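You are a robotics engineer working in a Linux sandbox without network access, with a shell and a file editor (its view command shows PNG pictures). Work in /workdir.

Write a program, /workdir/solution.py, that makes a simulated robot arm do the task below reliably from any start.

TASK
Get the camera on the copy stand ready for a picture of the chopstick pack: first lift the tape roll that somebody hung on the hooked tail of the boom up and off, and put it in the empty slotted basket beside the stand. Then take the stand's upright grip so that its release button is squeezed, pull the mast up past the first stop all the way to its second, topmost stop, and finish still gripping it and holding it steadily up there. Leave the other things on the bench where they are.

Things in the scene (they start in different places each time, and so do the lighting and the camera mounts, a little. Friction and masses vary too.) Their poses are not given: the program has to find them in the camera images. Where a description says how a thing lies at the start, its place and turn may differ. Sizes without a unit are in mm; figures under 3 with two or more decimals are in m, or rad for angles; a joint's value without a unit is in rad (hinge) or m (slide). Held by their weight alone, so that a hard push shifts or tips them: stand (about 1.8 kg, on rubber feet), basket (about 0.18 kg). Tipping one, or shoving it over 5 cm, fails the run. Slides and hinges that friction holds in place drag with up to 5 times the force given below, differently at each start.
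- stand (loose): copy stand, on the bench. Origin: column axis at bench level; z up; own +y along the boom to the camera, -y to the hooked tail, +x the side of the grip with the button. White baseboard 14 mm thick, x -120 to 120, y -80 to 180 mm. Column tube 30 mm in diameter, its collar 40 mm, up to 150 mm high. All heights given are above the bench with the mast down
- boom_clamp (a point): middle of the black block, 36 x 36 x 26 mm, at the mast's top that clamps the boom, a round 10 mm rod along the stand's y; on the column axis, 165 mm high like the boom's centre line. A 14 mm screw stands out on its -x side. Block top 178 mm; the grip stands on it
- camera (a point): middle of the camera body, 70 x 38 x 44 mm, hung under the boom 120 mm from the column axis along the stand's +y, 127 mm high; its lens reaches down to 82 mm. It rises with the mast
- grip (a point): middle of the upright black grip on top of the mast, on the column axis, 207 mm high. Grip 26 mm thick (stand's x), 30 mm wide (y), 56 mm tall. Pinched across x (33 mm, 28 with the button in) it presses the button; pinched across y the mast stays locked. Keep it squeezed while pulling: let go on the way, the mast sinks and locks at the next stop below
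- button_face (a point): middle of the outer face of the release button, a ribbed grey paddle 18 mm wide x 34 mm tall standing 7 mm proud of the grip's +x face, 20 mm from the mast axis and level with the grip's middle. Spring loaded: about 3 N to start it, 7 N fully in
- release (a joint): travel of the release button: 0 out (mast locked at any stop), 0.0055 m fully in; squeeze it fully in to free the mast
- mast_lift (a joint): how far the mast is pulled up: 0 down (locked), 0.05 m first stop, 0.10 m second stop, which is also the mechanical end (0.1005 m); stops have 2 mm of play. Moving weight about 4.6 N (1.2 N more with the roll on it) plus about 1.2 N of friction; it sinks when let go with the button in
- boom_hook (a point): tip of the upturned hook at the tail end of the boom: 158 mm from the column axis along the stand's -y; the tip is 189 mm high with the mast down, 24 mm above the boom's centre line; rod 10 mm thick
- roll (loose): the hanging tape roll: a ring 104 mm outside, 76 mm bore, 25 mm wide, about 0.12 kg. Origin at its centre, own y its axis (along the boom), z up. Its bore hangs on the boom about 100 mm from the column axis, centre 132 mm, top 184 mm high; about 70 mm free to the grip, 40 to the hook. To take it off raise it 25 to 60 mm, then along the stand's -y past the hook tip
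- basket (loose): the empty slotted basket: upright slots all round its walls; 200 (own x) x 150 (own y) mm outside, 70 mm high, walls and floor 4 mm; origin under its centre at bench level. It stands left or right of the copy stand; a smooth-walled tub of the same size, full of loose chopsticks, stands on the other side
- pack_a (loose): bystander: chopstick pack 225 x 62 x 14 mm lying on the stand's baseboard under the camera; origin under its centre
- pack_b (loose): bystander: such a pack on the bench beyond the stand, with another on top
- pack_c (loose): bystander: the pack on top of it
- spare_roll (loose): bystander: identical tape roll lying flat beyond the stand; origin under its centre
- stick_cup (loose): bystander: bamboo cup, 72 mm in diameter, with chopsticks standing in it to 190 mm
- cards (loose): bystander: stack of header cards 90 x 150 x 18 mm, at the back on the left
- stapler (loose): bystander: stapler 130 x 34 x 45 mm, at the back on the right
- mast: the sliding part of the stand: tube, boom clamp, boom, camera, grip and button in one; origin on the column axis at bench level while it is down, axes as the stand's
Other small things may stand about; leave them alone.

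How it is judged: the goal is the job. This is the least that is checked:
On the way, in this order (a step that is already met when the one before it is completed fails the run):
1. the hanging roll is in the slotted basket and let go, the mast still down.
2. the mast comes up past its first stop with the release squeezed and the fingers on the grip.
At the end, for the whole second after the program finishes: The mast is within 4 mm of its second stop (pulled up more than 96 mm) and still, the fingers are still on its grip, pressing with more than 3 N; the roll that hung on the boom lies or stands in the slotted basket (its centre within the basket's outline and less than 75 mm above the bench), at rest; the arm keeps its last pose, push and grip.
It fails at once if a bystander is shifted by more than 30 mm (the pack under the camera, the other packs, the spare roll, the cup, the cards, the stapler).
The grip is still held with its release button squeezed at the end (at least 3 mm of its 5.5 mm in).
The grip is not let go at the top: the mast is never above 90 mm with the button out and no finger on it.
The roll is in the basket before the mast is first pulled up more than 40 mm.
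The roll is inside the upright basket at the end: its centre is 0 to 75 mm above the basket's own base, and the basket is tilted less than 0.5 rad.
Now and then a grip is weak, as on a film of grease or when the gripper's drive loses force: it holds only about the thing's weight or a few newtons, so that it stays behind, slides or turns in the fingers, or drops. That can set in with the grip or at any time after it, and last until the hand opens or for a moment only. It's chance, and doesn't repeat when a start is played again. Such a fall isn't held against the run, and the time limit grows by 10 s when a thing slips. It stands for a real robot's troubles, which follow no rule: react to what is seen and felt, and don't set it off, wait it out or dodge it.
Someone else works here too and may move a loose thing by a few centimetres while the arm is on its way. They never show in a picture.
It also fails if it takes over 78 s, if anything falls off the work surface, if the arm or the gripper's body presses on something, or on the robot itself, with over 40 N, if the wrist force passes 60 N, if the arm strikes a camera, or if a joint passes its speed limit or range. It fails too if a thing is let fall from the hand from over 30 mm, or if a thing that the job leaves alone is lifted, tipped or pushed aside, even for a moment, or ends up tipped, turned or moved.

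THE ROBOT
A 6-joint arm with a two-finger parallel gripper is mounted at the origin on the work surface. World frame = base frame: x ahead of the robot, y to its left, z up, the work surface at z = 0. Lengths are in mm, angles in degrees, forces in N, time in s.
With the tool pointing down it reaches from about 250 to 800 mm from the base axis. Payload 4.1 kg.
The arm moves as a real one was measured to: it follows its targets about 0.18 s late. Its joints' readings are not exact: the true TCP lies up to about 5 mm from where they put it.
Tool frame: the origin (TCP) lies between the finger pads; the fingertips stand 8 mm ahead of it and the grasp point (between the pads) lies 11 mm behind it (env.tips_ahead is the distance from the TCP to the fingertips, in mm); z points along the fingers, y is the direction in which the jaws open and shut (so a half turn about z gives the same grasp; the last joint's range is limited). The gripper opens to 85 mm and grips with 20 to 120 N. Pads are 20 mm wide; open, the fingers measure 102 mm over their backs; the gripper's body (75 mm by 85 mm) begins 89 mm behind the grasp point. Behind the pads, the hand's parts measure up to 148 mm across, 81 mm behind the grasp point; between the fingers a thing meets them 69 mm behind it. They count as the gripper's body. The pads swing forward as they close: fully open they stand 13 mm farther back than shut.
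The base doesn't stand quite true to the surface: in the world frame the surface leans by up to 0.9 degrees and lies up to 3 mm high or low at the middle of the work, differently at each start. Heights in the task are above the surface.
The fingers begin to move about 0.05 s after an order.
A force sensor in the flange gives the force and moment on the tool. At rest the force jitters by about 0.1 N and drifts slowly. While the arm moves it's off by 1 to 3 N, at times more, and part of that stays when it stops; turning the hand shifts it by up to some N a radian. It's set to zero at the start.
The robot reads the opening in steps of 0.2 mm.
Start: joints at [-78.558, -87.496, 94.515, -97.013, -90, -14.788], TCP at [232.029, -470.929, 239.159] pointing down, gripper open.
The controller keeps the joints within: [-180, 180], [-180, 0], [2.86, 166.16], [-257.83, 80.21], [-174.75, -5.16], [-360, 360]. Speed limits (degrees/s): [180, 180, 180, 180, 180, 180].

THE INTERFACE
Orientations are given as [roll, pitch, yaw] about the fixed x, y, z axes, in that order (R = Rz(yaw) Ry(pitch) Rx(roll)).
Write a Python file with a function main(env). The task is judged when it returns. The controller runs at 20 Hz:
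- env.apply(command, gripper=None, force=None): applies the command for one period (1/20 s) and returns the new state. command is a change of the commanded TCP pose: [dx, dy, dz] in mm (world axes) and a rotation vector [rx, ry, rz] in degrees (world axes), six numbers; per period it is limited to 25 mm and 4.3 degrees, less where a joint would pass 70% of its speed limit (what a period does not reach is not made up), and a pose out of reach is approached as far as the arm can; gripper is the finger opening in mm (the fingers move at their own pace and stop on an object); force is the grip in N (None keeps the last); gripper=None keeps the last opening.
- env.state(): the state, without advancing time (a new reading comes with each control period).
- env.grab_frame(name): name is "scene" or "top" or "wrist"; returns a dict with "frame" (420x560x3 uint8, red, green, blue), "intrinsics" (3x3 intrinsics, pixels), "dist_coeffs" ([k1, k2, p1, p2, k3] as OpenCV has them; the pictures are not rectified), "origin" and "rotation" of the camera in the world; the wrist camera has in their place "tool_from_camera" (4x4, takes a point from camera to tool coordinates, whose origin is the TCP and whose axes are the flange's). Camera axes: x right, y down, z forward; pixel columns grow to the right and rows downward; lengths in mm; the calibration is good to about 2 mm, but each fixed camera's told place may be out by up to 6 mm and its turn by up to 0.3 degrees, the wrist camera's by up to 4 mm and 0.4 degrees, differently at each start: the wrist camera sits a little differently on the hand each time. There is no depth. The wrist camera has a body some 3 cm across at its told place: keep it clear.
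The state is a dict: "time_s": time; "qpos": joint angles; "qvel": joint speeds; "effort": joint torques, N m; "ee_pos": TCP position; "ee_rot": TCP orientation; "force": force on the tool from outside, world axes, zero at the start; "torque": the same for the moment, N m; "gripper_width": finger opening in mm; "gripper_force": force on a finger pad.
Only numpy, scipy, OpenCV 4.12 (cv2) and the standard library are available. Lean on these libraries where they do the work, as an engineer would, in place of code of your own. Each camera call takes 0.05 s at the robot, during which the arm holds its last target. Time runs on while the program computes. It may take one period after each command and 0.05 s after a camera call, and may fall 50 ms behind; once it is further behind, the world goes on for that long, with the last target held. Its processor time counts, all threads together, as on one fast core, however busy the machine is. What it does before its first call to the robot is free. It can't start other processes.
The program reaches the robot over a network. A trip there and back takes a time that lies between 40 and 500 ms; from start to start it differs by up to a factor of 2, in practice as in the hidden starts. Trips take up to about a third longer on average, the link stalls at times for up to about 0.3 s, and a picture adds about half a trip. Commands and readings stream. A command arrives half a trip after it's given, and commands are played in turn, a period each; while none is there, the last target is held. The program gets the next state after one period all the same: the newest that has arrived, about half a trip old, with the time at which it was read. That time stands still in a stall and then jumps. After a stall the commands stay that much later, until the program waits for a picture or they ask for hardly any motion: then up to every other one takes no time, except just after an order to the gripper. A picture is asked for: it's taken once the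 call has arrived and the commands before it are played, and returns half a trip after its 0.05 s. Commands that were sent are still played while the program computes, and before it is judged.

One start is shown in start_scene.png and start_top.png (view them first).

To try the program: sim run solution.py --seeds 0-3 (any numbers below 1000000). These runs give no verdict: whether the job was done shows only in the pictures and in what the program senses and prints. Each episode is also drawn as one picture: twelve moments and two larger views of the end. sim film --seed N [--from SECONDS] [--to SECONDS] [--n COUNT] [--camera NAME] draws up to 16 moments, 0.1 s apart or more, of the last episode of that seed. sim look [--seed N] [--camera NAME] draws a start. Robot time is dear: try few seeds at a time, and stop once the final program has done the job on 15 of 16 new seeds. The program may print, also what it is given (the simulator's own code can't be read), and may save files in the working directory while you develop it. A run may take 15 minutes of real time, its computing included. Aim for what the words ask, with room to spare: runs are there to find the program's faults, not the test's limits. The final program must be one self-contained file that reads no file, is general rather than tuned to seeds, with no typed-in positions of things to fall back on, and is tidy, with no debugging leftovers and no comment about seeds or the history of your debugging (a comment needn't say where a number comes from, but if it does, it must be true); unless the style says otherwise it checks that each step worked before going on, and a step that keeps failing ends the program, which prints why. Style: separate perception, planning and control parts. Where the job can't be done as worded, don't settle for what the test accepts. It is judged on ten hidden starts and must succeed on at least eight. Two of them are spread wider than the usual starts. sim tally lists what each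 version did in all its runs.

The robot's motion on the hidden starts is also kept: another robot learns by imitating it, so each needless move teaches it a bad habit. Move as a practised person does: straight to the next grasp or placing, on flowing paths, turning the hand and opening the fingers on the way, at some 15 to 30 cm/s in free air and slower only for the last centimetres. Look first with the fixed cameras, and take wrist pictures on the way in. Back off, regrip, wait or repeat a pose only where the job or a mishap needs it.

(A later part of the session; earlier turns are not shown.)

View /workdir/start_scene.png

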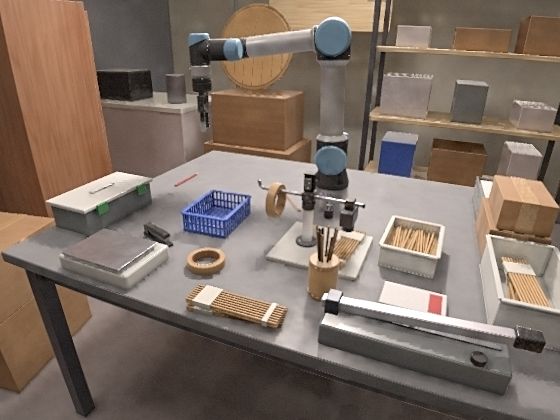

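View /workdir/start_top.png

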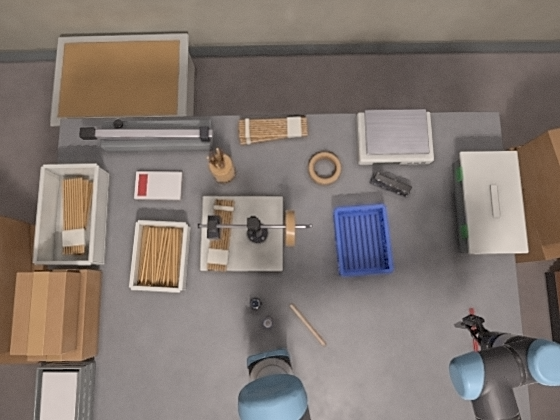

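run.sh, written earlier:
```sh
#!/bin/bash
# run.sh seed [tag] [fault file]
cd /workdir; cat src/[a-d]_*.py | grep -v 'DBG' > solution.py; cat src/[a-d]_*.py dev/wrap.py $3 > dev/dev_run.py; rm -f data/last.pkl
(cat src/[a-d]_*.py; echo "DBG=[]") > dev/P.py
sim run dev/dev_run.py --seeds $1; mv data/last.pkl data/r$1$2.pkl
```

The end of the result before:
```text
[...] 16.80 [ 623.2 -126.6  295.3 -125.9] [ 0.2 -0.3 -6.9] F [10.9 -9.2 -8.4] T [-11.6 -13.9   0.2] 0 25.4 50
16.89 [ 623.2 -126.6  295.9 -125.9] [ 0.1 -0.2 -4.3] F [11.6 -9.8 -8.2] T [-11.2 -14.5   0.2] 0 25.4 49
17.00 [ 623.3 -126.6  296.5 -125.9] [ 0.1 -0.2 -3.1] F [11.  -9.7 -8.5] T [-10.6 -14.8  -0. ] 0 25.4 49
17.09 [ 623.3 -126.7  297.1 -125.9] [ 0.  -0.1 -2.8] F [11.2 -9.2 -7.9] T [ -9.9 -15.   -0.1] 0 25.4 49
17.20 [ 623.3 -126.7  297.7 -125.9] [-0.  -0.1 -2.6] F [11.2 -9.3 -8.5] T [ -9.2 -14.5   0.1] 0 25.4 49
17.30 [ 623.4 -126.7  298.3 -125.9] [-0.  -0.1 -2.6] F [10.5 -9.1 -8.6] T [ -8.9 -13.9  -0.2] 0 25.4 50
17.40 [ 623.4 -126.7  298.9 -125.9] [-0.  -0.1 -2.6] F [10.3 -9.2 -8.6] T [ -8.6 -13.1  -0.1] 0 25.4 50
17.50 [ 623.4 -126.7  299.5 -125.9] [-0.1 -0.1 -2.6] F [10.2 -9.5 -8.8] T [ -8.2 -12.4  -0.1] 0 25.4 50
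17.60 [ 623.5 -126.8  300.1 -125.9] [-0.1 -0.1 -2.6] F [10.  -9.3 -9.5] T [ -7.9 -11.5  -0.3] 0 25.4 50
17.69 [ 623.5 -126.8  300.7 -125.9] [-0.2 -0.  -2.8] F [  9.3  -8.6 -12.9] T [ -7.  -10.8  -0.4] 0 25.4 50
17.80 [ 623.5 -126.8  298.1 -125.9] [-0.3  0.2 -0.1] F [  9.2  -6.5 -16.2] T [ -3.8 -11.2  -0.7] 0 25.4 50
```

```bash
cd /workdir; python3 - <<'E'
s=open('src/d_ctrl.py').read()
s=s.replace("SQUEEZE = 50.0","SQUEEZE = 40.0").replace("FLANGE_TO_PADS = 0.19  # m\n","").replace("(24.2, 28.3)","(24.7, 28.3)")
s=s.replace('''self.wrenches = deque([np.r_[self.state["force"], self.state["torque"]]], maxlen=3)''','''self.forces = deque([self.state["force"]], maxlen=3)''')
s=s.replace('''self.wrenches.append(np.r_[self.state["force"], self.state["torque"]])''','''self.forces.append(self.state["force"])''')
s=s.replace("self.wrenches","self.forces").replace("self.wrench[:3]","self.force").replace("def wrench","def force")
s=s.replace("force, torque = np.split(self.wrench - unloaded, 2)","force = self.force - unloaded").replace("arm.wrench","arm.force").replace("wrench read","force read")
s=s.replace("                moment = torque + np.cross(FLANGE_TO_PADS * UP, force)\n","").replace("                yielded[4:] += 0.3 * PERIOD * np.clip(moment[:2], -2, 2)\n","")
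s=s.replace("near_end = shifted(start, direction * max(length - 2, 0))","near_end = shifted(start, way)").replace("np.arange(0.3, 9, 0.3)","np.arange(0.25, 7, 0.25)")
s=s.replace("@ direction + 0.2)))","@ direction)))")
s=s.replace('''        gripped, base, now = self.look(), self.arm.target[2], lift
        self.arm.step()
''','''        gripped = self.look()
        base, now = self.arm.position[2], lift
''').replace('''lift)
            self.arm.step()
            rise''','''lift)
            rise''')
s=s.replace('''        return wrist_view(shot, self.env.state(), self.mount_error)''','''        self.arm.read(self.env.state())
        return wrist_view(shot, self.arm.state, self.mount_error)''')
s=s.replace('''    def step(self''','''    def read(self, state):
        self.state = state
        self.forces.append(state["force"])

    def step(self''')
s=s.replace('''        self.state = self.env.apply([*(pose - self.target)[:3], *turn], gripper=opening, force=SQUEEZE)
        self.target = pose
        self.forces.append(self.state["force"])
''','''        self.read(self.env.apply([*(pose - self.target)[:3], *turn], gripper=opening, force=SQUEEZE))
        self.target = pose
''')
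s=s.replace('''        self.state = state
        self.forces.append(state["force"])
''','''        if state["time_s"] > self.state["time_s"]:
            self.forces.append(state["force"])
        self.state = state
''')
open('src/d_ctrl.py','w').write(s)
s=open('src/c_plan.py').read()
s=s.replace("    effort = 0.02 * np.linalg.norm(options[:, :2], axis=1) + 0.04 * np.abs(options[:, 2])","    turning = 0.06 * np.abs(options[:, 2]) + 0.04 * np.abs(poses[:, 3] - plan_mast_grasp(stand, 0)[3])\n    effort = 0.02 * np.linalg.norm(options[:, :2], axis=1) + turning")
open('src/c_plan.py','w').write(s)
E
cat > dev/mkfault.sh <<'E'
#!/bin/bash
# open the fingers to $4 for $3 steps, $2 steps after the $1-th closing
cat > /workdir/dev/fault.py <<F

def FAULT(s,g):
    m=s.mem
    if g==0: m['n']=m.get('n',0)+1; m['k']=0
    if m.get('n')==$1 and s.g==0:
        m['k']+=1
        if m['k']==$2: print('[test: fingers opened]'); return $4
        if m['k']==$2+$3: return 0
    return g
F
E
chmod +x dev/mkfault.sh; dev/mkfault.sh 1 36 5 36; dev/run.sh 1 f dev/fault.py; python3 dev/shots.py 1f 4
```

View /workdir/m1.png

```text
seed 1: ran (19.45 s, 2.06 s of it while the program computed)
  peaks (forces smoothed over 0.04 s; joint_speed as a share of its limit): {'wrist_N': 3.51, 'joint_speed': 0.45}
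  printed:
    [test: fingers opened]
    The roll slipped out of the fingers.
    The roll isn't seen in the basket; looking for it.
    Stopped: the roll is nowhere to be seen.
    stand [561.02 112.06   0.    10.22   0.     0.  ] [1.]
    basket [ 534.33 -437.66    0.     -0.62] [1.]
    stand [569.38 103.81  -0.41  10.64   0.     0.  ] [1.]
    stand [569.47 103.75  -0.48  10.64  -0.47   0.2 ] [1. 1.]
    roll [-102.22    0.07    0.22] [1.] 0.82
    spot [ 570. -310.   15.] 6326.0
    spot [ 570. -310.   15.] 6300.0
    fallen [(array([ 570.42, -326.75,  -10.71,    2.83,    0.5 ]), 0.49), (array([ 570.74, -326.77,   -8.25,   -2.11,   -1.02]), 0.5), (array([ 570.69, -326.61,   -9.42,    0.38,   -0.08]), 0.5)]
    spot [ 580. -300.   15.] 4430.0
    spot [ 580. -300.   15.] 4386.0
    fallen [(array([ 570.89, -325.31,   -5.25,    0.18,   -1.04]), 0.47), (array([ 570.74, -326.16,  -10.88,   -0.53,   -0.44]), 0.47), (array([ 570.99, -326.14,  -11.  ,   -0.62,   -1.88]), 0.47)]
    spot [ 570. -310.   15.] 6282.0
    spot [ 570. -310.   15.] 6257.0
    fallen [(array([ 571.67, -326.81,   -0.09,    2.87,    2.46]), 0.51), (array([ 572.86, -326.47,   14.73,   -4.59,    5.26]), 0.54), (array([ 571.69, -326.47,  -12.53,   -0.87,   -1.23]), 0.5)]
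    spot [ 580. -300.   15.] 4419.0
    spot [ 580. -300.   15.] 4409.0
    fallen [(array([ 570.54, -325.84,   -6.9 ,    0.72,   -0.98]), 0.47), (array([ 570.97, -327.45,  -11.01,   -0.03,    0.91]), 0.47), (array([ 571.25, -325.16,   -5.94,   -2.56,   -3.08]), 0.47)]
seed 1 drawn, picture: /workdir/pics/film_12_1.png
1 run
```

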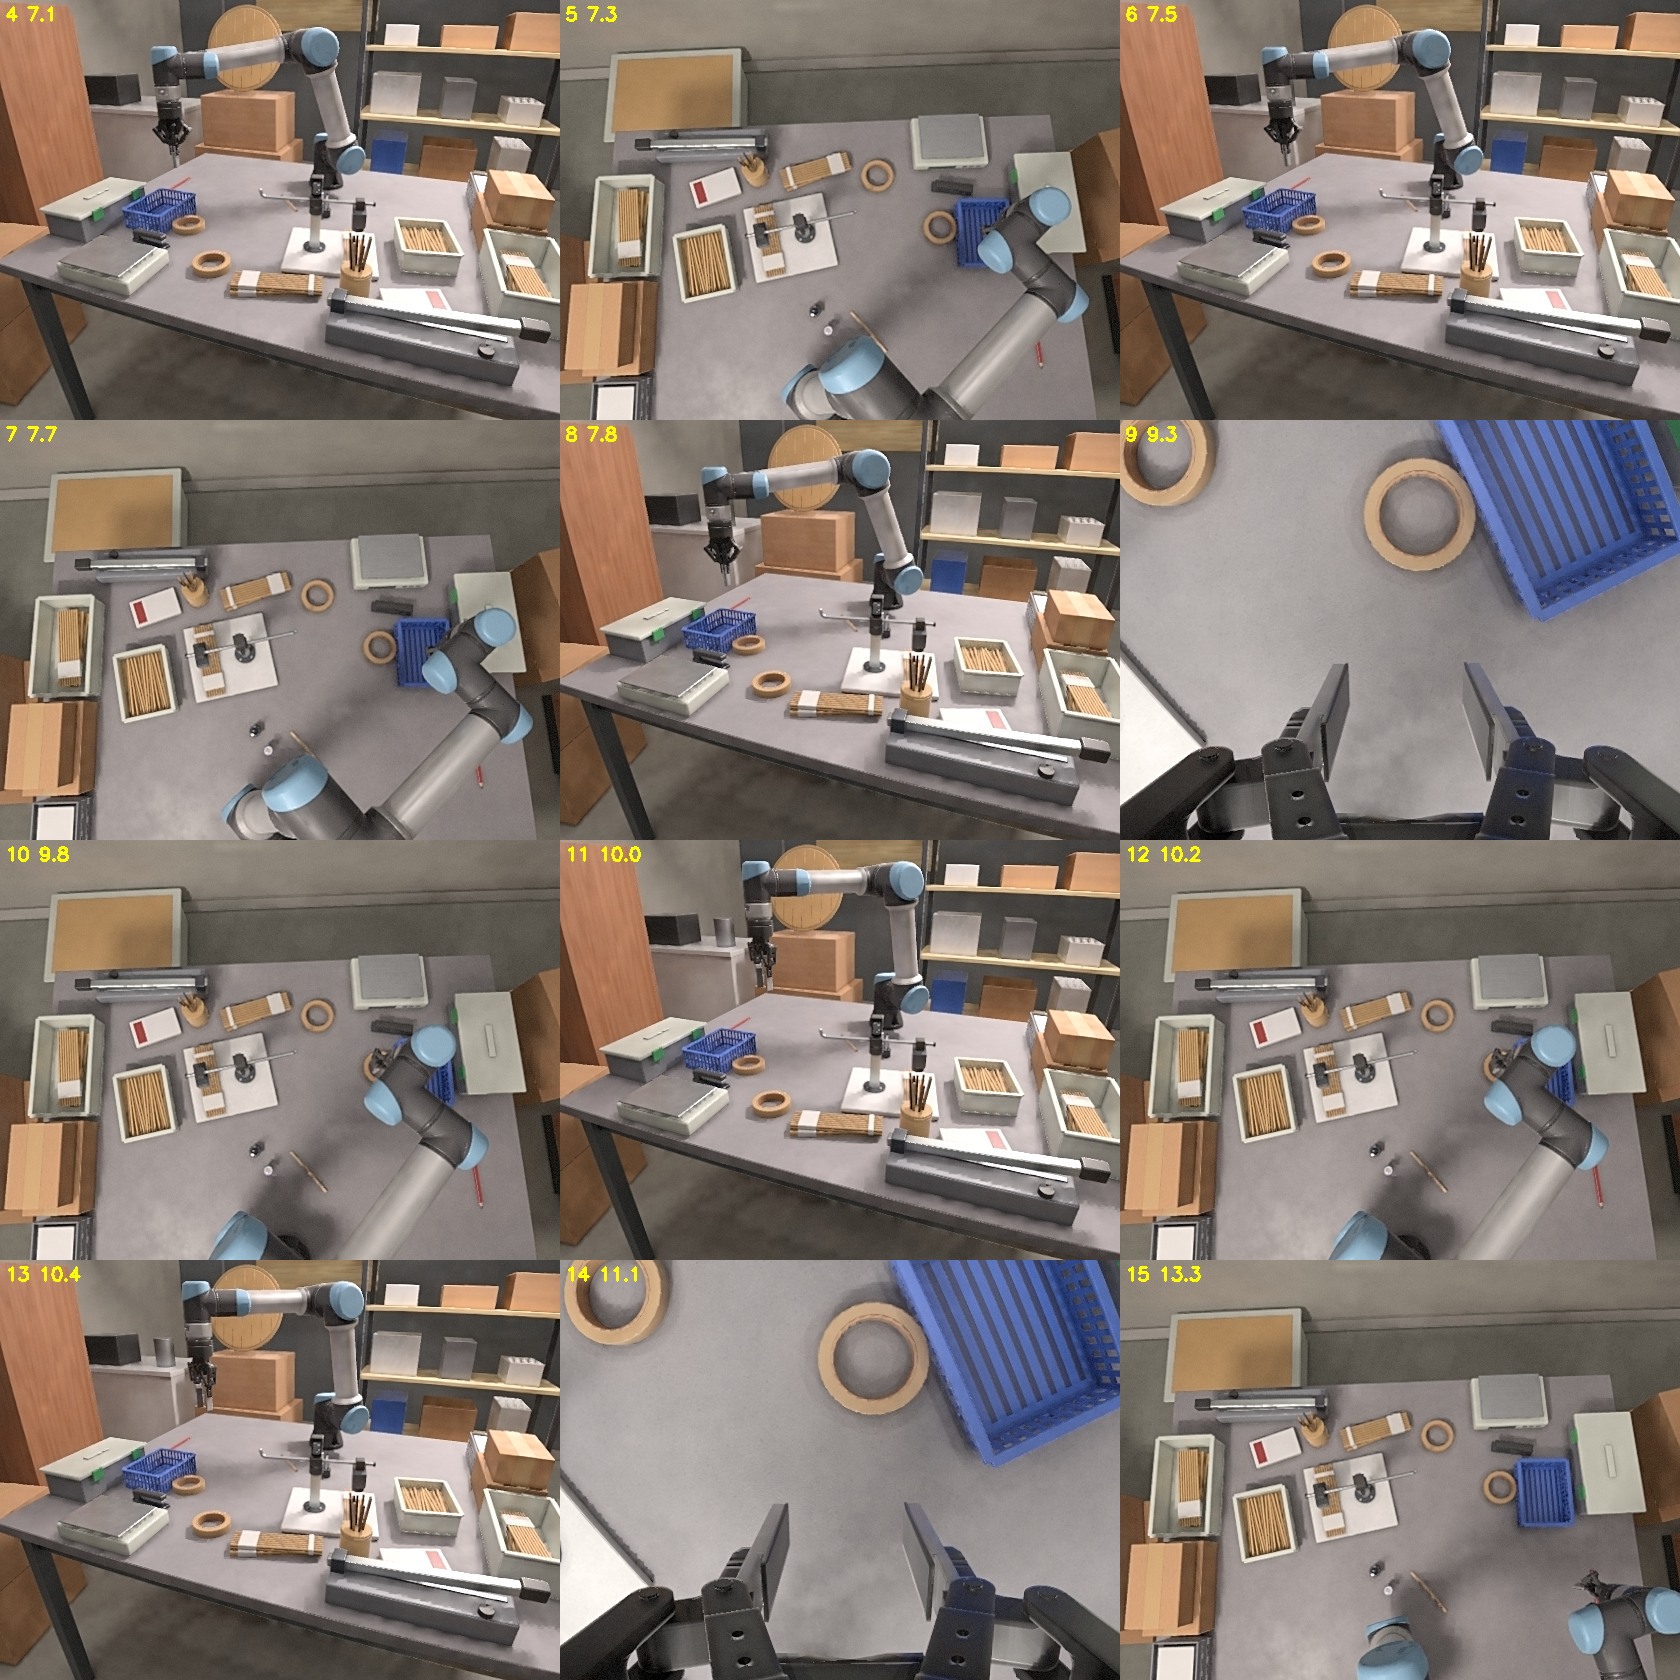

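```bash
cd /workdir; cat > dev/t8.py <<'E'
import sys; sys.path.insert(0,'dev')
from P import *
from viz import *
import pickle
L=lambda n:pickle.load(open(f'data/{n}.pkl','rb'))
sh=[L('r1f')['shots'][9][1:],L('h0')['w1'],L('h1')['w4'],L('r2')['shots'][4][1:],L('r2')['shots'][9][1:],L('r1f')['shots'][3][1:]]
ims=[]
for f,s in sh:
    w=wrist_view(f,s,np.zeros(3)); t=w.tan
    lv=np.digitize(t,[.1,.17,.25,.33,.45,.6]); pal=np.uint8([(0,0,0),(120,0,0),(255,120,0),(0,200,0),(0,255,255),(0,128,255),(0,0,255)])
    ims.append(pal[lv])
for n,i in (('r1f',5),('r1f',6),('r0',0)): ims.append(pal[np.digitize(fixed_view(L(n)['shots'][i][1]).tan,[.1,.17,.25,.33,.45,.6])])
grid(ims,3,'m1.png')
E
python3 dev/t8.py
```

View /workdir/m1.png

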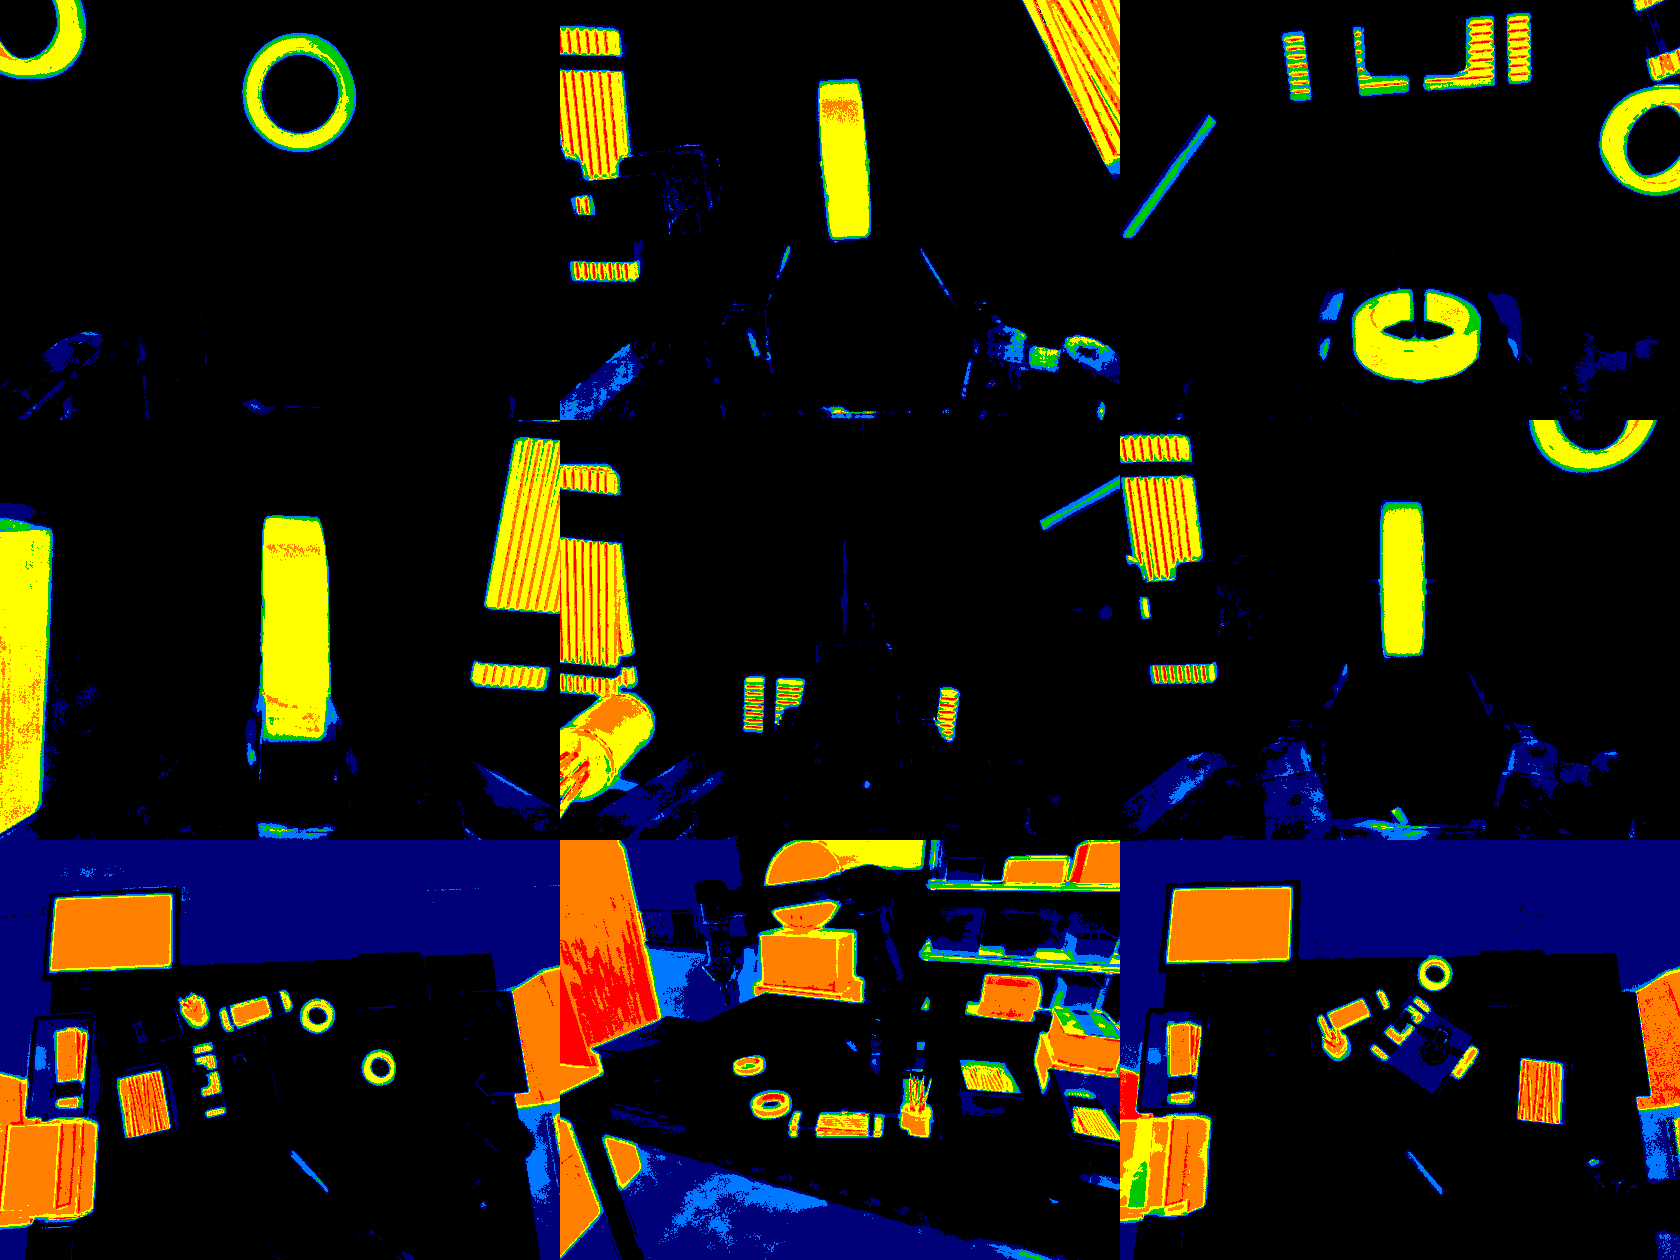

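```bash
cd /workdir; cat > dev/ed.py <<'E'
def edit(f,*pairs):
    f='/workdir/src/'+f+'.py'; s=open(f).read()
    for a,b in zip(pairs[::2],pairs[1::2]):
        if isinstance(a,tuple):
            i=s.index(a[0]); j=s.index(a[1],i); s=s[:i]+b+s[j:]
        else:
            assert a in s,a
            s=s.replace(a,b)
    open(f,'w').write(s)
E
PYTHONPATH=dev python3 - <<'E'
from ed import edit
edit('b_perc',"= 0.33, 0.25","= 0.18, 0.25",
"        self.blue = (","        self.tan -= np.clip(np.percentile(self.tan[::8, ::8], 30), 0, 0.1)  # the light's own tint\n        self.blue = (",
"np.clip(view.tan, 0.1, 1.6 * TAN_LEVEL)","np.clip(view.tan, 0, 2 * TAN_LEVEL)",
"(board[..., 2] < TAN_LEVEL)","(board[..., 2] < 1.5 * TAN_LEVEL)",
"np.clip(view.tan - 0.12, 0, 0.4)","np.clip(view.tan - 0.1, 0, 0.4)",
"def find_fallen_roll(wrist, place):","def find_fallen_roll(wrist, place, floor):",
"> 0.3 * wrist.grey","> 0.25 * wrist.grey",
"[:, 2].min()\n        return 1 - agreement / (cv2.countNonZero(shape) + 1) + 0.001 * abs(bottom)","[:, 2].min() - floor\n        return 1 - agreement / (cv2.countNonZero(shape) + 1) + max(0.001 * bottom, -0.02 * bottom)",
"height = -roll_rims","height = floor - roll_rims",
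"wall > 0.8 * TAN_LEVEL","wall > TAN_LEVEL",
("def fit_basket","def roll_map"),'''def refind_basket(view, basket, height_spread=2):
    """Measure the basket from above, allowing for its having been moved; None if it isn't seen."""
    rim = np.vstack([box((-99, 99), np.arange(-60, 61, 30), (70,)), box(np.arange(-80, 81, 40), (-74, 74), (70,))])
    beyond = rim * (1.16, 1.22, 1)
    blue = np.float32(view.blue > BLUE_LEVEL) * view.clear
    origins, yaws = basket.origin + NUDGES, basket.yaw + np.arange(-30, 31, 5)

    def blueness(points, yaw):
        return sample(blue, view.project(origins[:, None] + Frame((0, 0, 0, yaw)).world(points))).sum(1)

    scores = [blueness(rim, yaw) - blueness(beyond, yaw) for yaw in yaws]
    turn, place = np.unravel_index(np.argmax(scores - np.linalg.norm(NUDGES, axis=1) / 200), np.shape(scores))
    shape = np.vstack([BASKET, BASKET_RIM])
    reaches = np.ceil(np.array([16, 8, 4, 4]) / view.pixel_size(basket.origin))
    pose, shares = fit_outlines(view, [150 * np.clip(view.blue, 0, 2 * BLUE_LEVEL)],
                                lambda pose: [Frame(pose).world(shape)],
                                np.r_[origins[place], yaws[turn]], (20, 20, height_spread, 10), reaches)
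    DBG.append(('basket',pose,np.round(shares,2),scores[turn][place].round()))
    return Frame(pose) if shares[0] > 0.55 and scores[turn][place] > 0.3 * len(rim) else None


def find_basket(top):
    """The slotted basket is the blue patch of its own size in the top picture."""
    mask = cv2.morphologyEx(np.uint8(top.blue > BLUE_LEVEL), cv2.MORPH_CLOSE, np.ones((5, 5), np.uint8))
    contours, _ = cv2.findContours(mask, cv2.RETR_EXTERNAL, cv2.CHAIN_APPROX_SIMPLE)
    size = np.ptp(BASKET_RIM[:, :2], axis=0)
    candidates = []
    for contour in contours:
        rim = top.on_plane(contour[:, 0], BASKET_RIM[0, 2])
        centre, sides, angle = cv2.minAreaRect(rim[:, :2].astype(np.float32))
        yaw = nearest_half_turn(angle + 90 * (sides[0] < sides[1]), 0)
        candidates.append((np.abs(np.sort(sides)[::-1] - size).sum(), (*centre, 0, yaw)))
    if not candidates or min(candidates)[0] > 90:
        return None
    return refind_basket(top, Frame(min(candidates)[1]), 0)


''',
"    def silhouette(","    def pixel_size(self, point):\n        return np.linalg.norm(point - self.origin) / self.matrix[0, 0]\n\n    def silhouette(",
"np.linalg.norm(basket.origin - view.origin) / view.matrix[0, 0]","view.pixel_size(basket.origin)",
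"np.linalg.norm(places.mean(0) - view.origin) / view.matrix[0, 0]","view.pixel_size(places.mean(0))",
" * top.origin[2] / top.matrix[0, 0]"," * top.pixel_size(points[0, 0])")
edit('a_head',"def on_boom(",'''def bench_height(stand, point):
    """Height of the bench under a point, from the plane that the stand stands on."""
    return point[2] - stand.local(point)[2]


def on_boom(''')
edit('c_plan',"stand.origin[2] + 13","bench_height(stand, roll.centre) + 15")
edit('d_ctrl',"find_fallen_roll(self.look(), place)","find_fallen_roll(self.look(), place, bench_height(self.stand, place))",
"            place = spot_fallen_roll([self.look_from(name) for name in self.first_views], self.first_views.values())\n",
"            views = {name: self.look_from(name) for name in self.first_views}\n            place = spot_fallen_roll(views.values(), self.first_views.values())\n",
"            previous = place\n","            previous = place\n        self.basket = find_basket(views[\"top\"]) or self.basket  # the roll may have knocked it\n")
E
(cat src/[a-d]_*.py; echo "DBG=[]") > dev/P.py; sed -i 's/if not(s and b and r)/if not(s and b)/' dev/t5.py; echo "print(min(x[2][0] for x in DBG if x[0]=='stand'),min(x[2][0] for x in DBG if x[0]=='basket'),min(x[3] for x in DBG if x[0]=='basket'))" >> dev/t5.py; python3 dev/t5.py; python3 dev/t7.py; dev/run.sh 1 f dev/fault.py;  python3 dev/shots.py 1f 7
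```

View /workdir/m1.png

```text
0.99 0.89 14.0
True True True False
0.0
seed 1: ran (31.38 s, 1.35 s of it while the program computed)
  peaks (forces smoothed over 0.04 s; joint_speed as a share of its limit): {'wrist_N': 15.42, 'joint_speed': 0.46}
  printed:
    [test: fingers opened]
    The roll slipped out of the fingers.
    The roll isn't seen in the basket; looking for it.
    The roll slipped out of the fingers.
    The roll isn't seen in the basket; looking for it.
    The roll is in the basket and the mast is held at its top stop.
    stand [561.01 112.05   0.    10.22   0.     0.  ] [1.]
    basket [ 534.17 -437.66    0.     -0.67] [1.] 20.0
    stand [569.4  103.82  -0.36  10.65   0.     0.  ] [1.]
    stand [569.47 103.77  -0.51  10.65  -0.48   0.2 ] [1. 1.]
    roll [-102.19    0.12    0.25] [1.] 0.98
    spot [ 570. -320.   15.] 9137.0
    spot [ 570. -320.   15.] 9166.0
    basket [ 534.37 -445.11    0.     -1.69] [0.79] 14.0
    fallen [(array([ 568.7 , -326.99,   16.4 ,   -0.3 ,    0.46]), 0.07), (array([ 570.91, -328.27,   35.76,   13.68,   19.81]), 0.24), (array([ 569.2 , -325.82,   29.13,    6.48,   14.31]), 0.19)]
    spot [ 580. -300.   15.] 7463.0
    spot [ 580. -300.   15.] 7471.0
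    basket [ 535.03 -447.21    0.     -1.98] [0.67] 11.0
    fallen [(array([ 569.15, -326.34,   16.47,   -0.11,   -0.59]), 0.1), (array([ 571.39, -325.76,   33.51,   17.59,   12.32]), 0.24), (array([ 568.86, -326.38,   17.88,   -2.11,    1.91]), 0.11)]
    held [-2.15  1.87 -5.68] [0.91]
    basket [ 542.48 -455.52   -0.26   -1.54] [0.88] 14.0
    inbasket 3639
    stand [570.54 104.38  -0.48  10.66   0.     0.  ] [1.]
    stand [570.56 104.37  -0.3   10.66  -0.09   0.06] [1. 1.]
    slip 0.5 0.96
    pull True 101.3 [  0.58   0.26 -14.26] 25.807
seed 1 drawn, picture: /workdir/pics/film_13_1.png
1 run
Traceback (most recent call last):
  File "/workdir/dev/t7.py", line 12, in <module>
    d=pickle.load(open('data/h1.pkl','rb')); w=wrist_view(*d['w3'],wrist_mount_error(d['wrist'],85.5)); t=time.time(); r=find_fallen_roll(w,w.on_plane([(60,200)],15)[0]); print(r,time.time()-t,lay_there_before(r,fixed_view(d['top'])))
                                                                                                                         ~~~~~~~~~~~~~~~~^^^^^^^^^^^^^^^^^^^^^^^^^^^^^^^^
TypeError: find_fallen_roll() missing 1 required positional argument: 'floor'
```

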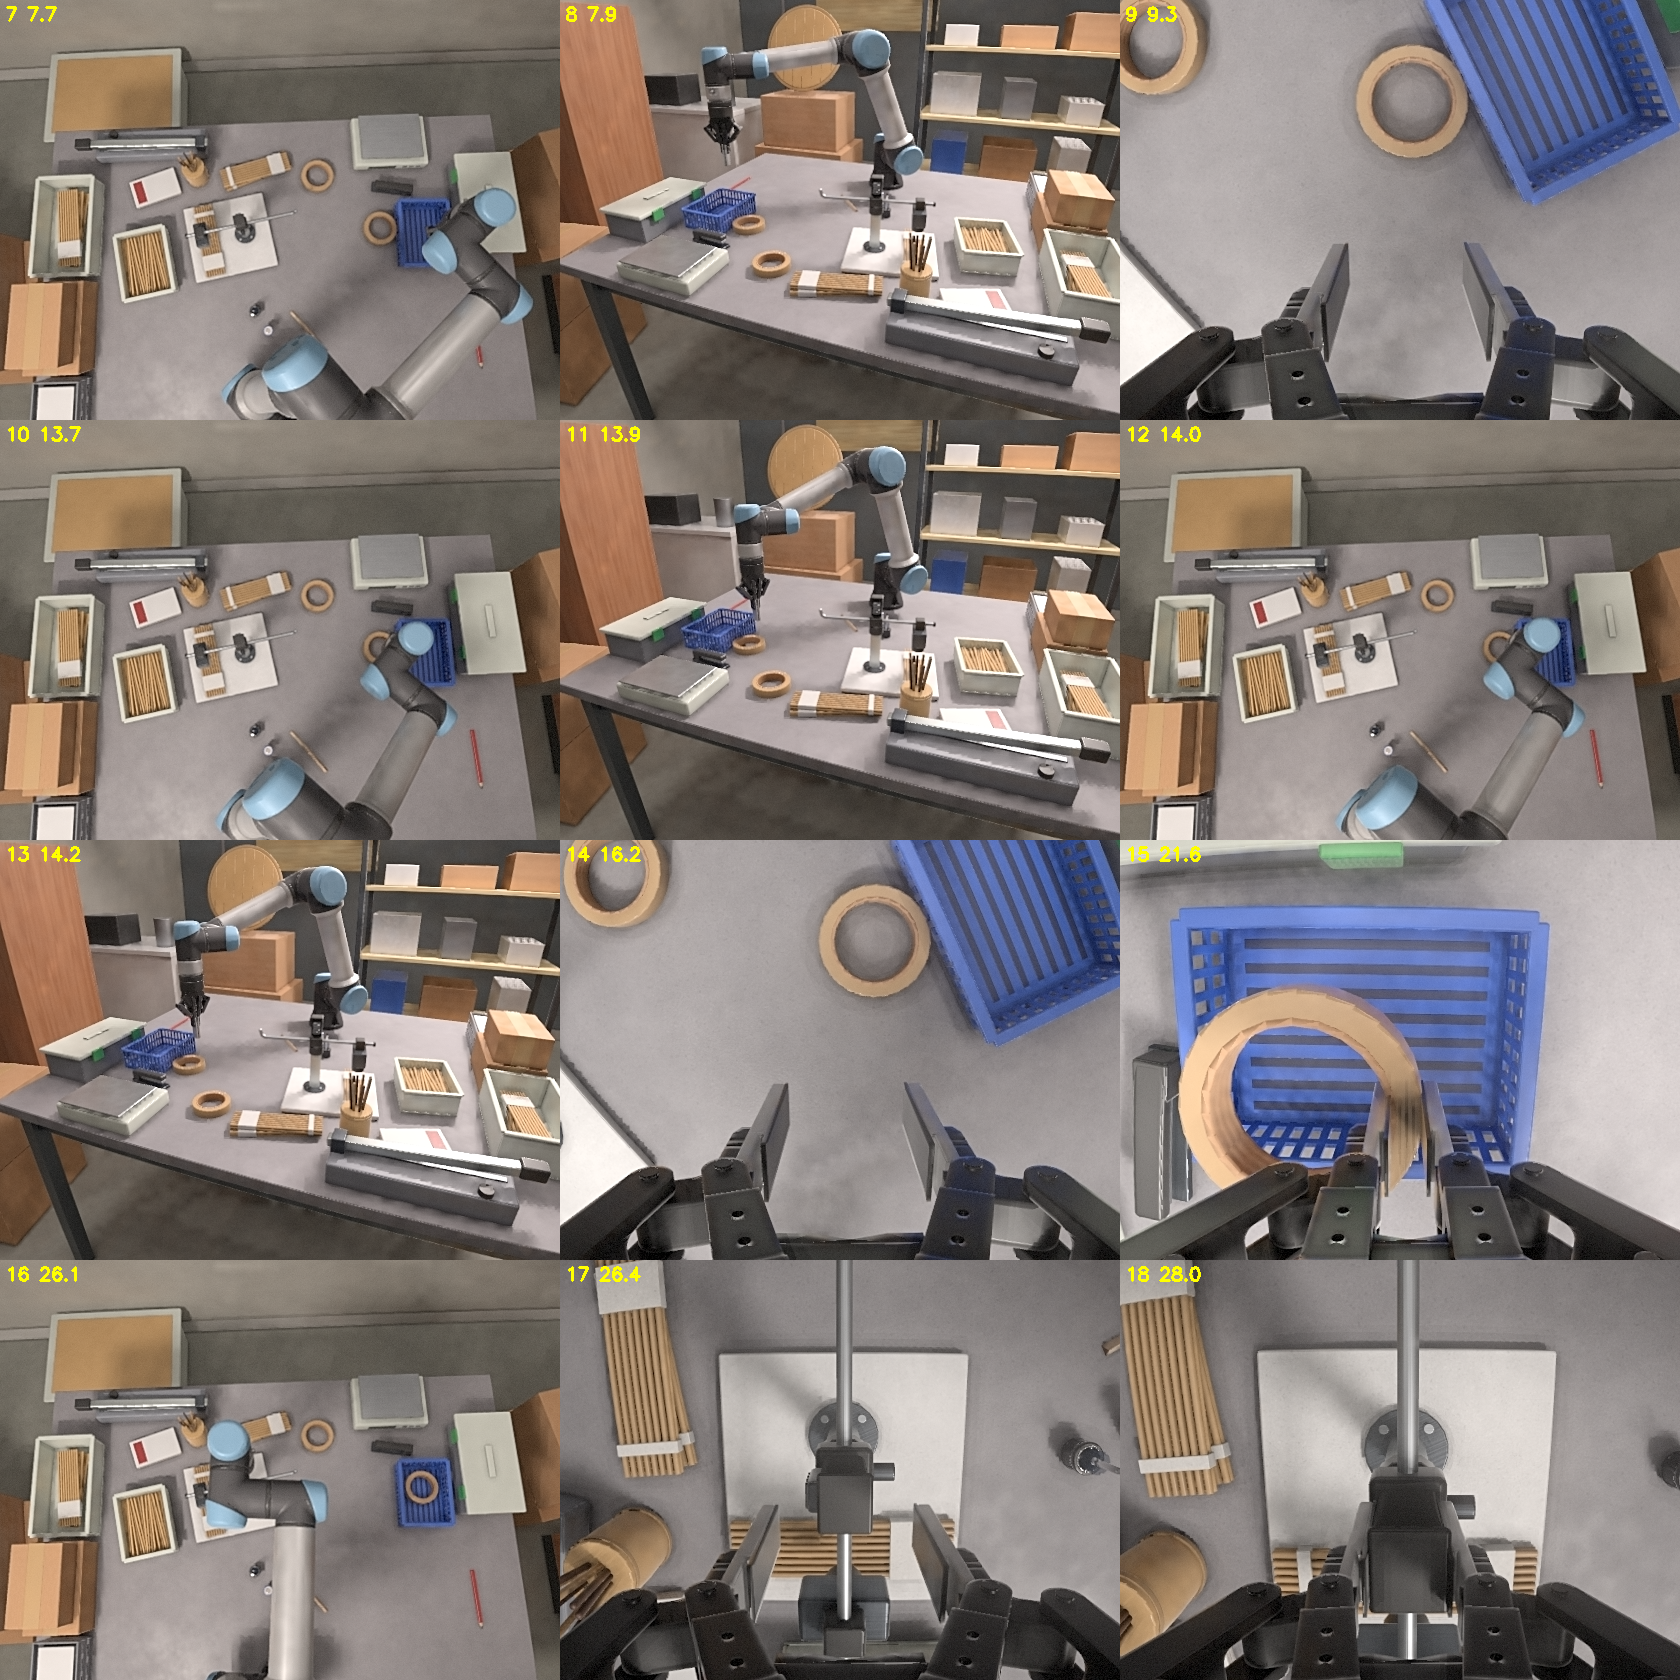

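```bash
cd /workdir; python3 dev/log.py 1f 12.1 13.7;  python3 dev/log.py 1f 18.6 24 2
```

```text
[('top', 0.13), ('scene', 0.51), ('wrist', 0.68), ('wrist', 3.6), ('scene', 7.19), ('top', 7.37), ('scene', 7.54), ('top', 7.72), ('scene', 7.9), ('wrist', 9.34), ('top', 13.68), ('scene', 13.86), ('top', 14.04), ('scene', 14.22), ('wrist', 16.24), ('wrist', 21.57), ('top', 26.06), ('wrist', 26.39), ('wrist', 27.98), ('wrist', 29.99)]
12.10 [ 525.6 -313.9   58.1 -106.9] [ 0.2 -0.2 39.8] F [-3.4 -0.2 -1.2] T [-0.1  0.2 -0.5] 40.0 40.0 0
12.15 [ 525.6 -313.9   50.6 -106.9] [ 0.2 -0.2 39.8] F [-4.6 -1.  -0.2] T [-0.1  0.2 -0.6] 40.0 40.0 0
12.20 [ 525.6 -313.9   43.1 -106.9] [ 0.2 -0.2 39.8] F [-5.  -0.3  1.4] T [-0.1  0.3 -0.6] 40.0 40.0 0
12.25 [ 525.6 -313.9   35.7 -106.9] [ 0.2 -0.2 39.8] F [-5.  -0.6  0.7] T [-0.1  0.3 -0.6] 40.0 40.0 0
12.30 [ 525.6 -313.9   28.9 -106.9] [ 0.2 -0.2 39.1] F [-4.  -1.2  1.4] T [-0.2  0.3 -0.6] 40.0 40.0 0
12.35 [ 525.6 -313.9   24.6 -106.9] [ 0.2 -0.2 35.9] F [-4.  -1.6 -0.2] T [-0.1  0.1 -0.7] 40.0 40.0 0
12.40 [ 525.6 -313.9   21.6 -106.9] [ 0.2 -0.2 31.4] F [-4.4 -1.9  1.6] T [-0.2  0.3 -0.6] 40.0 40.0 0
12.44 [ 525.6 -313.9   18.7 -106.9] [ 0.2 -0.2 28.2] F [-4.5 -1.9  0.9] T [-0.2  0.2 -0.5] 40.0 40.0 0
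12.50 [ 525.6 -313.9   18.7 -106.9] [ 0.1 -0.1 20.2] F [-5.7 -0.9  1.5] T [-0.1  0.2 -0.7] 40.0 40.0 0
12.55 [ 525.6 -313.9   18.7 -106.9] [ 0.  -0.  14.3] F [-4.1 -1.1  1.1] T [-0.1  0.2 -0.6] 40.0 40.0 0
12.60 [ 525.6 -313.9   18.7 -106.9] [-0.  -0.   9.6] F [-5.  -0.6  0.6] T [-0.1  0.2 -0.5] 40.0 40.0 0
12.65 [ 525.6 -313.9   18.7 -106.9] [-0.1  0.   6. ] F [-4.8 -0.8  0.7] T [-0.2  0.3 -0.6] 40.0 40.0 0
12.70 [ 525.6 -313.9   18.7 -106.9] [-0.1  0.   3.6] F [-5.3 -1.1  1.2] T [-0.   0.2 -0.7] 0 40.0 0
12.75 [ 525.6 -313.9   18.7 -106.9] [-0.1  0.1  2.1] F [-5.6 -1.6  0.7] T [-0.2  0.2 -0.7] 0 40.0 0
12.80 [ 525.6 -313.9   18.7 -106.9] [-0.1  0.   1.2] F [-5.  -1.2  0.4] T [-0.1  0.2 -0.7] 0 39.4 0
12.85 [ 525.6 -313.9   18.7 -106.9] [-0.   0.   0.7] F [-4.7 -0.9  0.5] T [ 0.   0.2 -0.5] 0 32.9 0
12.90 [ 525.6 -313.9   18.7 -106.9] [-0.   0.   0.4] F [-4.4 -0.9  0.4] T [-0.1  0.2 -0.7] 0 25.4 0
12.95 [ 525.6 -313.9   18.7 -106.9] [-0.   0.   0.2] F [-4.9 -0.9  0.9] T [-0.1  0.2 -0.6] 0 17.9 0
13.00 [ 525.6 -313.9   18.7 -106.9] [ 0.  -0.   0.3] F [-5.6  0.1  7.9] T [6.2 3.1 0.8] 0 11.0 41
13.05 [ 525.6 -313.9   20.5 -106.9] [ 0.2 -0.1 -1.4] F [-5.8 -0.4  5.2] T [3.4 2.6 0. ] 0 11.0 38
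13.10 [ 525.6 -313.9   23.  -106.9] [ 0.2 -0.1 -3.9] F [-5.6 -0.4  5.3] T [ 3.7  3.  -0.1] 0 11.0 38
13.15 [ 525.6 -313.9   28.1 -106.9] [ 0.1 -0.1 -9. ] F [-5.7 -0.5  4.6] T [2.9 2.4 0.1] 0 11.0 38
13.20 [ 525.6 -313.9   35.4 -106.9] [  0.   -0.  -16.3] F [-5.2 -1.4 -0.8] T [ 0.3  0.9 -0.5] 0 10.6 33
13.25 [ 525.6 -313.9   44.8 -106.9] [ -0.1   0.1 -25. ] F [-4.4 -0.7 -0.6] T [-0.2  0.8 -0.6] 0 12.6 7
13.30 [ 525.6 -313.9   56.3 -106.9] [ -0.1   0.1 -34.7] F [-4.1 -0.5 -0.7] T [-0.4 -0.6 -0.7] 0 12.8 4
13.35 [ 525.6 -313.9   69.7 -106.9] [ -0.1   0.1 -44.9] F [-3.8 -1.4 -1.6] T [-0.3 -0.6 -0.6] 0 12.8 4
13.40 [ 525.6 -313.9   83.7 -106.9] [ -0.1   0.1 -53.9] F [-4.6 -1.9 -1.7] T [-0.4 -0.7 -0.5] 0 12.8 3
13.45 [ 525.6 -313.9   97.  -106.9] [ -0.1   0.1 -60.4] F [-5.3 -2.4 -1.1] T [-0.1 -0.1 -0.5] 0 12.6 4
13.49 [ 525.6 -313.9  108.4 -106.9] [ -0.1   0.  -64.6] F [-6.4 -1.8 -1.3] T [-0.   0.2 -0.5] 0 4.5 0
[('top', 0.13), ('scene', 0.51), ('wrist', 0.68), ('wrist', 3.6), ('scene', 7.19), ('top', 7.37), ('scene', 7.54), ('top', 7.72), ('scene', 7.9), ('wrist', 9.34), ('top', 13.68), ('scene', 13.86), ('top', 14.04), ('scene', 14.22), ('wrist', 16.24), ('wrist', 21.57), ('top', 26.06), ('wrist', 26.39), ('wrist', 27.98), ('wrist', 29.99)]
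18.68 [ 524.2 -326.1   87.2  -90.4] [ 0.2 -0.2 39.7] F [-2.6 -2.   1. ] T [-0.1  0.1 -0.5] 40.0 40.0 0
18.78 [ 524.2 -326.1   72.3  -90.4] [ 0.2 -0.2 39.7] F [-4.5  0.   1.4] T [-0.1  0.  -0.5] 40.0 40.0 0
18.88 [ 524.2 -326.1   57.4  -90.4] [ 0.2 -0.2 39.7] F [-3.  -1.6  1.7] T [-0.1  0.2 -0.5] 40.0 40.0 0
18.98 [ 524.2 -326.1   42.5  -90.4] [ 0.2 -0.2 39.7] F [-3.6 -0.3  0.6] T [-0.   0.1 -0.3] 40.0 40.0 0
19.08 [ 524.2 -326.1   28.2  -90.4] [ 0.2 -0.2 39.1] F [-2.3 -1.8  0.1] T [-0.3  0.1 -0.4] 40.0 40.0 0
19.18 [ 524.2 -326.1   21.   -90.4] [ 0.2 -0.2 31.3] F [-4.1 -1.7  0.3] T [-0.1 -0.1 -0.4] 40.0 40.0 0
19.28 [ 524.2 -326.1   18.1  -90.4] [ 0.1 -0.1 20.1] F [-1.6 -1.1 -0.9] T [-0.1  0.  -0.1] 40.0 40.0 0
19.38 [ 524.2 -326.1   18.1  -90.4] [-0.  -0.   9.5] F [-2.1 -1.4 -0.2] T [-0.   0.1 -0.3] 40.0 40.0 0
19.48 [ 524.2 -326.1   18.1  -90.4] [-0.1  0.   3.6] F [-3.1 -2.  -0.2] T [-0.2  0.  -0.3] 0 40.0 0
19.58 [ 524.2 -326.1   18.1  -90.4] [-0.1  0.   1.2] F [-2.8 -1.5  0.2] T [-0.1  0.1 -0.4] 0 39.4 0
19.68 [ 524.2 -326.1   18.1  -90.4] [-0.   0.   0.4] F [-3.5 -1.3  0.3] T [-0.2  0.1 -0.4] 0 25.4 0
19.78 [ 524.2 -326.1   18.1  -90.4] [ 0.1 -0.1  0.3] F [-2.8 -2.1  2.4] T [-0.5  0.4 -0.3] 0 12.2 39
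19.88 [ 524.2 -326.1   22.4  -90.4] [ 0.1 -0.1 -4. ] F [-3.8 -0.5  4.9] T [ 2.3  3.5 -0.5] 0 12.2 38
19.98 [ 524.2 -326.1   35.1  -90.4] [  0.   -0.  -16.5] F [-3.4 -1.3 -1. ] T [-0.1  0.6 -0.3] 0 12.2 38
20.08 [ 524.2 -326.1   56.3  -90.4] [ -0.2   0.2 -35.3] F [-3.8 -1.  -2.2] T [ 0.   0.7 -0.4] 0 12.2 38
20.18 [ 524.2 -326.1   84.   -90.4] [ -0.2   0.2 -54.7] F [-3. -1. -2.] T [-0.1  0.7 -0.3] 0 12.2 38
20.28 [ 524.2 -326.1  108.6  -90.4] [ -0.1   0.1 -63.5] F [-3.5 -0.3 -2.8] T [ 0.1  0.6 -0.4] 0 12.2 38
20.38 [ 523.9 -329.3  124.5  -90.4] [  0.4   3.  -56.8] F [-1.4 -2.1 -1.2] T [-0.   0.6 -0.3] 0 12.2 38
20.48 [ 523.1 -338.8  133.2  -90.4] [  1.5  12.1 -41.5] F [-2.5 -0.9 -2.3] T [ 0.5  0.5 -0.5] 0 12.2 38
20.57 [ 521.6 -356.3  136.1  -90.4] [  2.9  28.  -26.2] F [-3.3 -1.5 -0.9] T [ 0.9  0.6 -0.4] 0 12.2 38
20.68 [ 519.5 -382.2  137.4  -90.4] [  4.4  47.2 -12.8] F [-3.6 -0.4  0.2] T [ 1.3  0.6 -0.4] 0 12.2 38
20.78 [ 517.2 -409.7  138.8  -90.4] [ 5.6 61.9 -6.9] F [-2.6 -0.4 -0.4] T [ 1.7  0.5 -0.3] 0 12.2 38
20.88 [ 515.4 -430.9  139.8  -90.4] [ 5.8 62.8 -4.3] F [-4.4 -2.1 -1.2] T [ 1.   0.6 -0.4] 0 12.2 38
20.98 [ 514.4 -443.5  140.4  -90.4] [ 4.8 51.1 -2.9] F [-2.4 -1.5 -1.6] T [-0.5  0.5 -0.3] 0 12.2 38
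21.07 [ 514.  -447.8  140.6  -90.4] [ 3.3 34.2 -1.8] F [-3.9 -2.4 -0.5] T [-1.3  0.7 -0.3] 0 12.2 38
21.18 [ 514.  -447.8  140.6  -90.4] [ 1.5 15.6 -1. ] F [-3.2 -1.5 -2.8] T [-1.7  0.7 -0.3] 0 12.2 38
21.28 [ 514.  -447.8  140.6  -90.4] [ 0.5  6.  -0.5] F [-2.5 -1.1 -1.9] T [-1.2  0.8 -0.5] 0 12.2 38
21.38 [ 514.  -447.8  140.6  -90.4] [ 0.1  2.1 -0.4] F [-2.9 -1.4 -1.2] T [-0.7  0.6 -0.5] 0 12.2 38
21.73 [ 514.8 -449.2  136.5  -90.4] [-0.8  1.5  3.9] F [-3.1 -0.9 -0.8] T [-0.1  0.6 -0.4] 0 12.2 38
21.82 [ 517.1 -453.4  124.3  -90.4] [-3.1  5.7 16.1] F [-2.8 -0.3 -0.3] T [-0.   0.7 -0.5] 0 12.2 38
21.93 [ 519.4 -457.7  104.   -90.4] [-4.8  8.9 33.8] F [-3.6 -1.1 -0.5] T [ 0.4  0.9 -0.4] 0 12.2 38
22.02 [ 519.6 -458.    87.7  -90.4] [-3.4  6.4 42. ] F [-3.1 -0.9  0.1] T [ 0.   0.7 -0.5] 0 12.2 38
22.12 [ 519.6 -458.    72.9  -90.4] [-1.5  2.9 42.1] F [-2.  -1.  -1.8] T [-0.5  0.5 -0.4] 0 12.2 38
22.23 [ 519.6 -458.    58.   -90.4] [-0.6  1.  40.4] F [-1.5 -1.4 -0.8] T [-0.4  0.6 -0.2] 0 12.2 38
22.32 [ 519.6 -458.    43.2  -90.4] [-0.2  0.3 39.7] F [-2.4 -1.2 -1.2] T [-0.2  0.7 -0.4] 0 12.2 38
22.43 [ 519.6 -458.    30.5  -90.4] [-0.   0.  37.3] F [-2.2 -1.8 -1. ] T [-0.2  0.5 -0.4] 0 12.2 38
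22.52 [ 519.6 -458.    26.1  -90.4] [ 0.  -0.1 26.9] F [-3.  -1.7 -0.2] T [-0.3  0.7 -0.3] 0 12.2 38
22.62 [ 519.6 -458.    26.1  -90.4] [-0.1  0.  13.6] F [-3.4 -1.5 -0.9] T [-0.2  0.7 -0.4] 0 12.2 38
22.73 [ 519.6 -458.    26.1  -90.4] [-0.2  0.2  5.2] F [-2.1 -1.8 -1.3] T [-0.1  0.8 -0.4] 0 12.2 38
22.82 [ 519.6 -458.    26.1  -90.4] [-0.1  0.2  1.6] F [-2.3 -1.2 -0.8] T [-0.2  0.6 -0.4] 50.0 12.2 38
22.93 [ 519.6 -458.    26.1  -90.4] [-0.1  0.1  0.4] F [-2.4 -0.8 -0.4] T [-0.1  0.8 -0.3] 50.0 12.8 30
23.02 [ 519.6 -458.    26.1  -90.4] [-0.   0.   0.2] F [-2.9 -0.8  0.9] T [-0.2  0.2 -0.5] 50.0 26.8 0
23.12 [ 519.6 -458.    30.5  -90.4] [-0.   0.  -4.4] F [-2.9 -0.7  1. ] T [-0.3  0.1 -0.4] 58.0 41.8 0
23.23 [ 519.6 -458.    43.7  -90.4] [ -0.1   0.1 -17.4] F [-2.3 -0.8  0.5] T [-0.1  0.1 -0.4] 58.0 56.7 0
23.32 [ 519.6 -458.    65.8  -90.4] [ -0.1   0.1 -36.8] F [-3.7 -1.  -0.7] T [-0.1 -0.  -0.4] 58.0 57.9 0
23.43 [ 519.6 -458.    88.3  -90.4] [ -0.1   0.2 -50.6] F [-2.6 -0.4 -1.7] T [-0.   0.  -0.3] 58.0 57.9 0
23.52 [ 519.8 -455.8  102.5  -90.3] [ -0.2  -2.2 -48.5] F [-2.4 -1.2 -2.1] T [ 0.1  0.1 -0.4] 58.0 57.9 0
23.62 [ 520.7 -445.7  111.9  -90.1] [ -0.9 -12.5 -37.9] F [-3.  -2.5  0.1] T [-0.2 -0.  -0.4] 58.0 57.9 0
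23.73 [ 522.4 -427.5  122.5  -89.8] [ -2.4 -29.3 -31.3] F [-4.6 -2.3 -0.6] T [-0.9  0.3 -0.4] 58.0 57.9 0
23.82 [ 524.6 -403.2  136.6  -89.3] [ -4.1 -47.  -32.6] F [-1.6 -3.3 -0.4] T [-1.2  0.2 -0.3] 58.0 57.9 0
23.93 [ 526.8 -378.5  151.   -88.8] [ -5.2 -58.1 -35.7] F [-2.5 -3.  -0.5] T [-1.1  0.1 -0.3] 58.0 57.9 0
```

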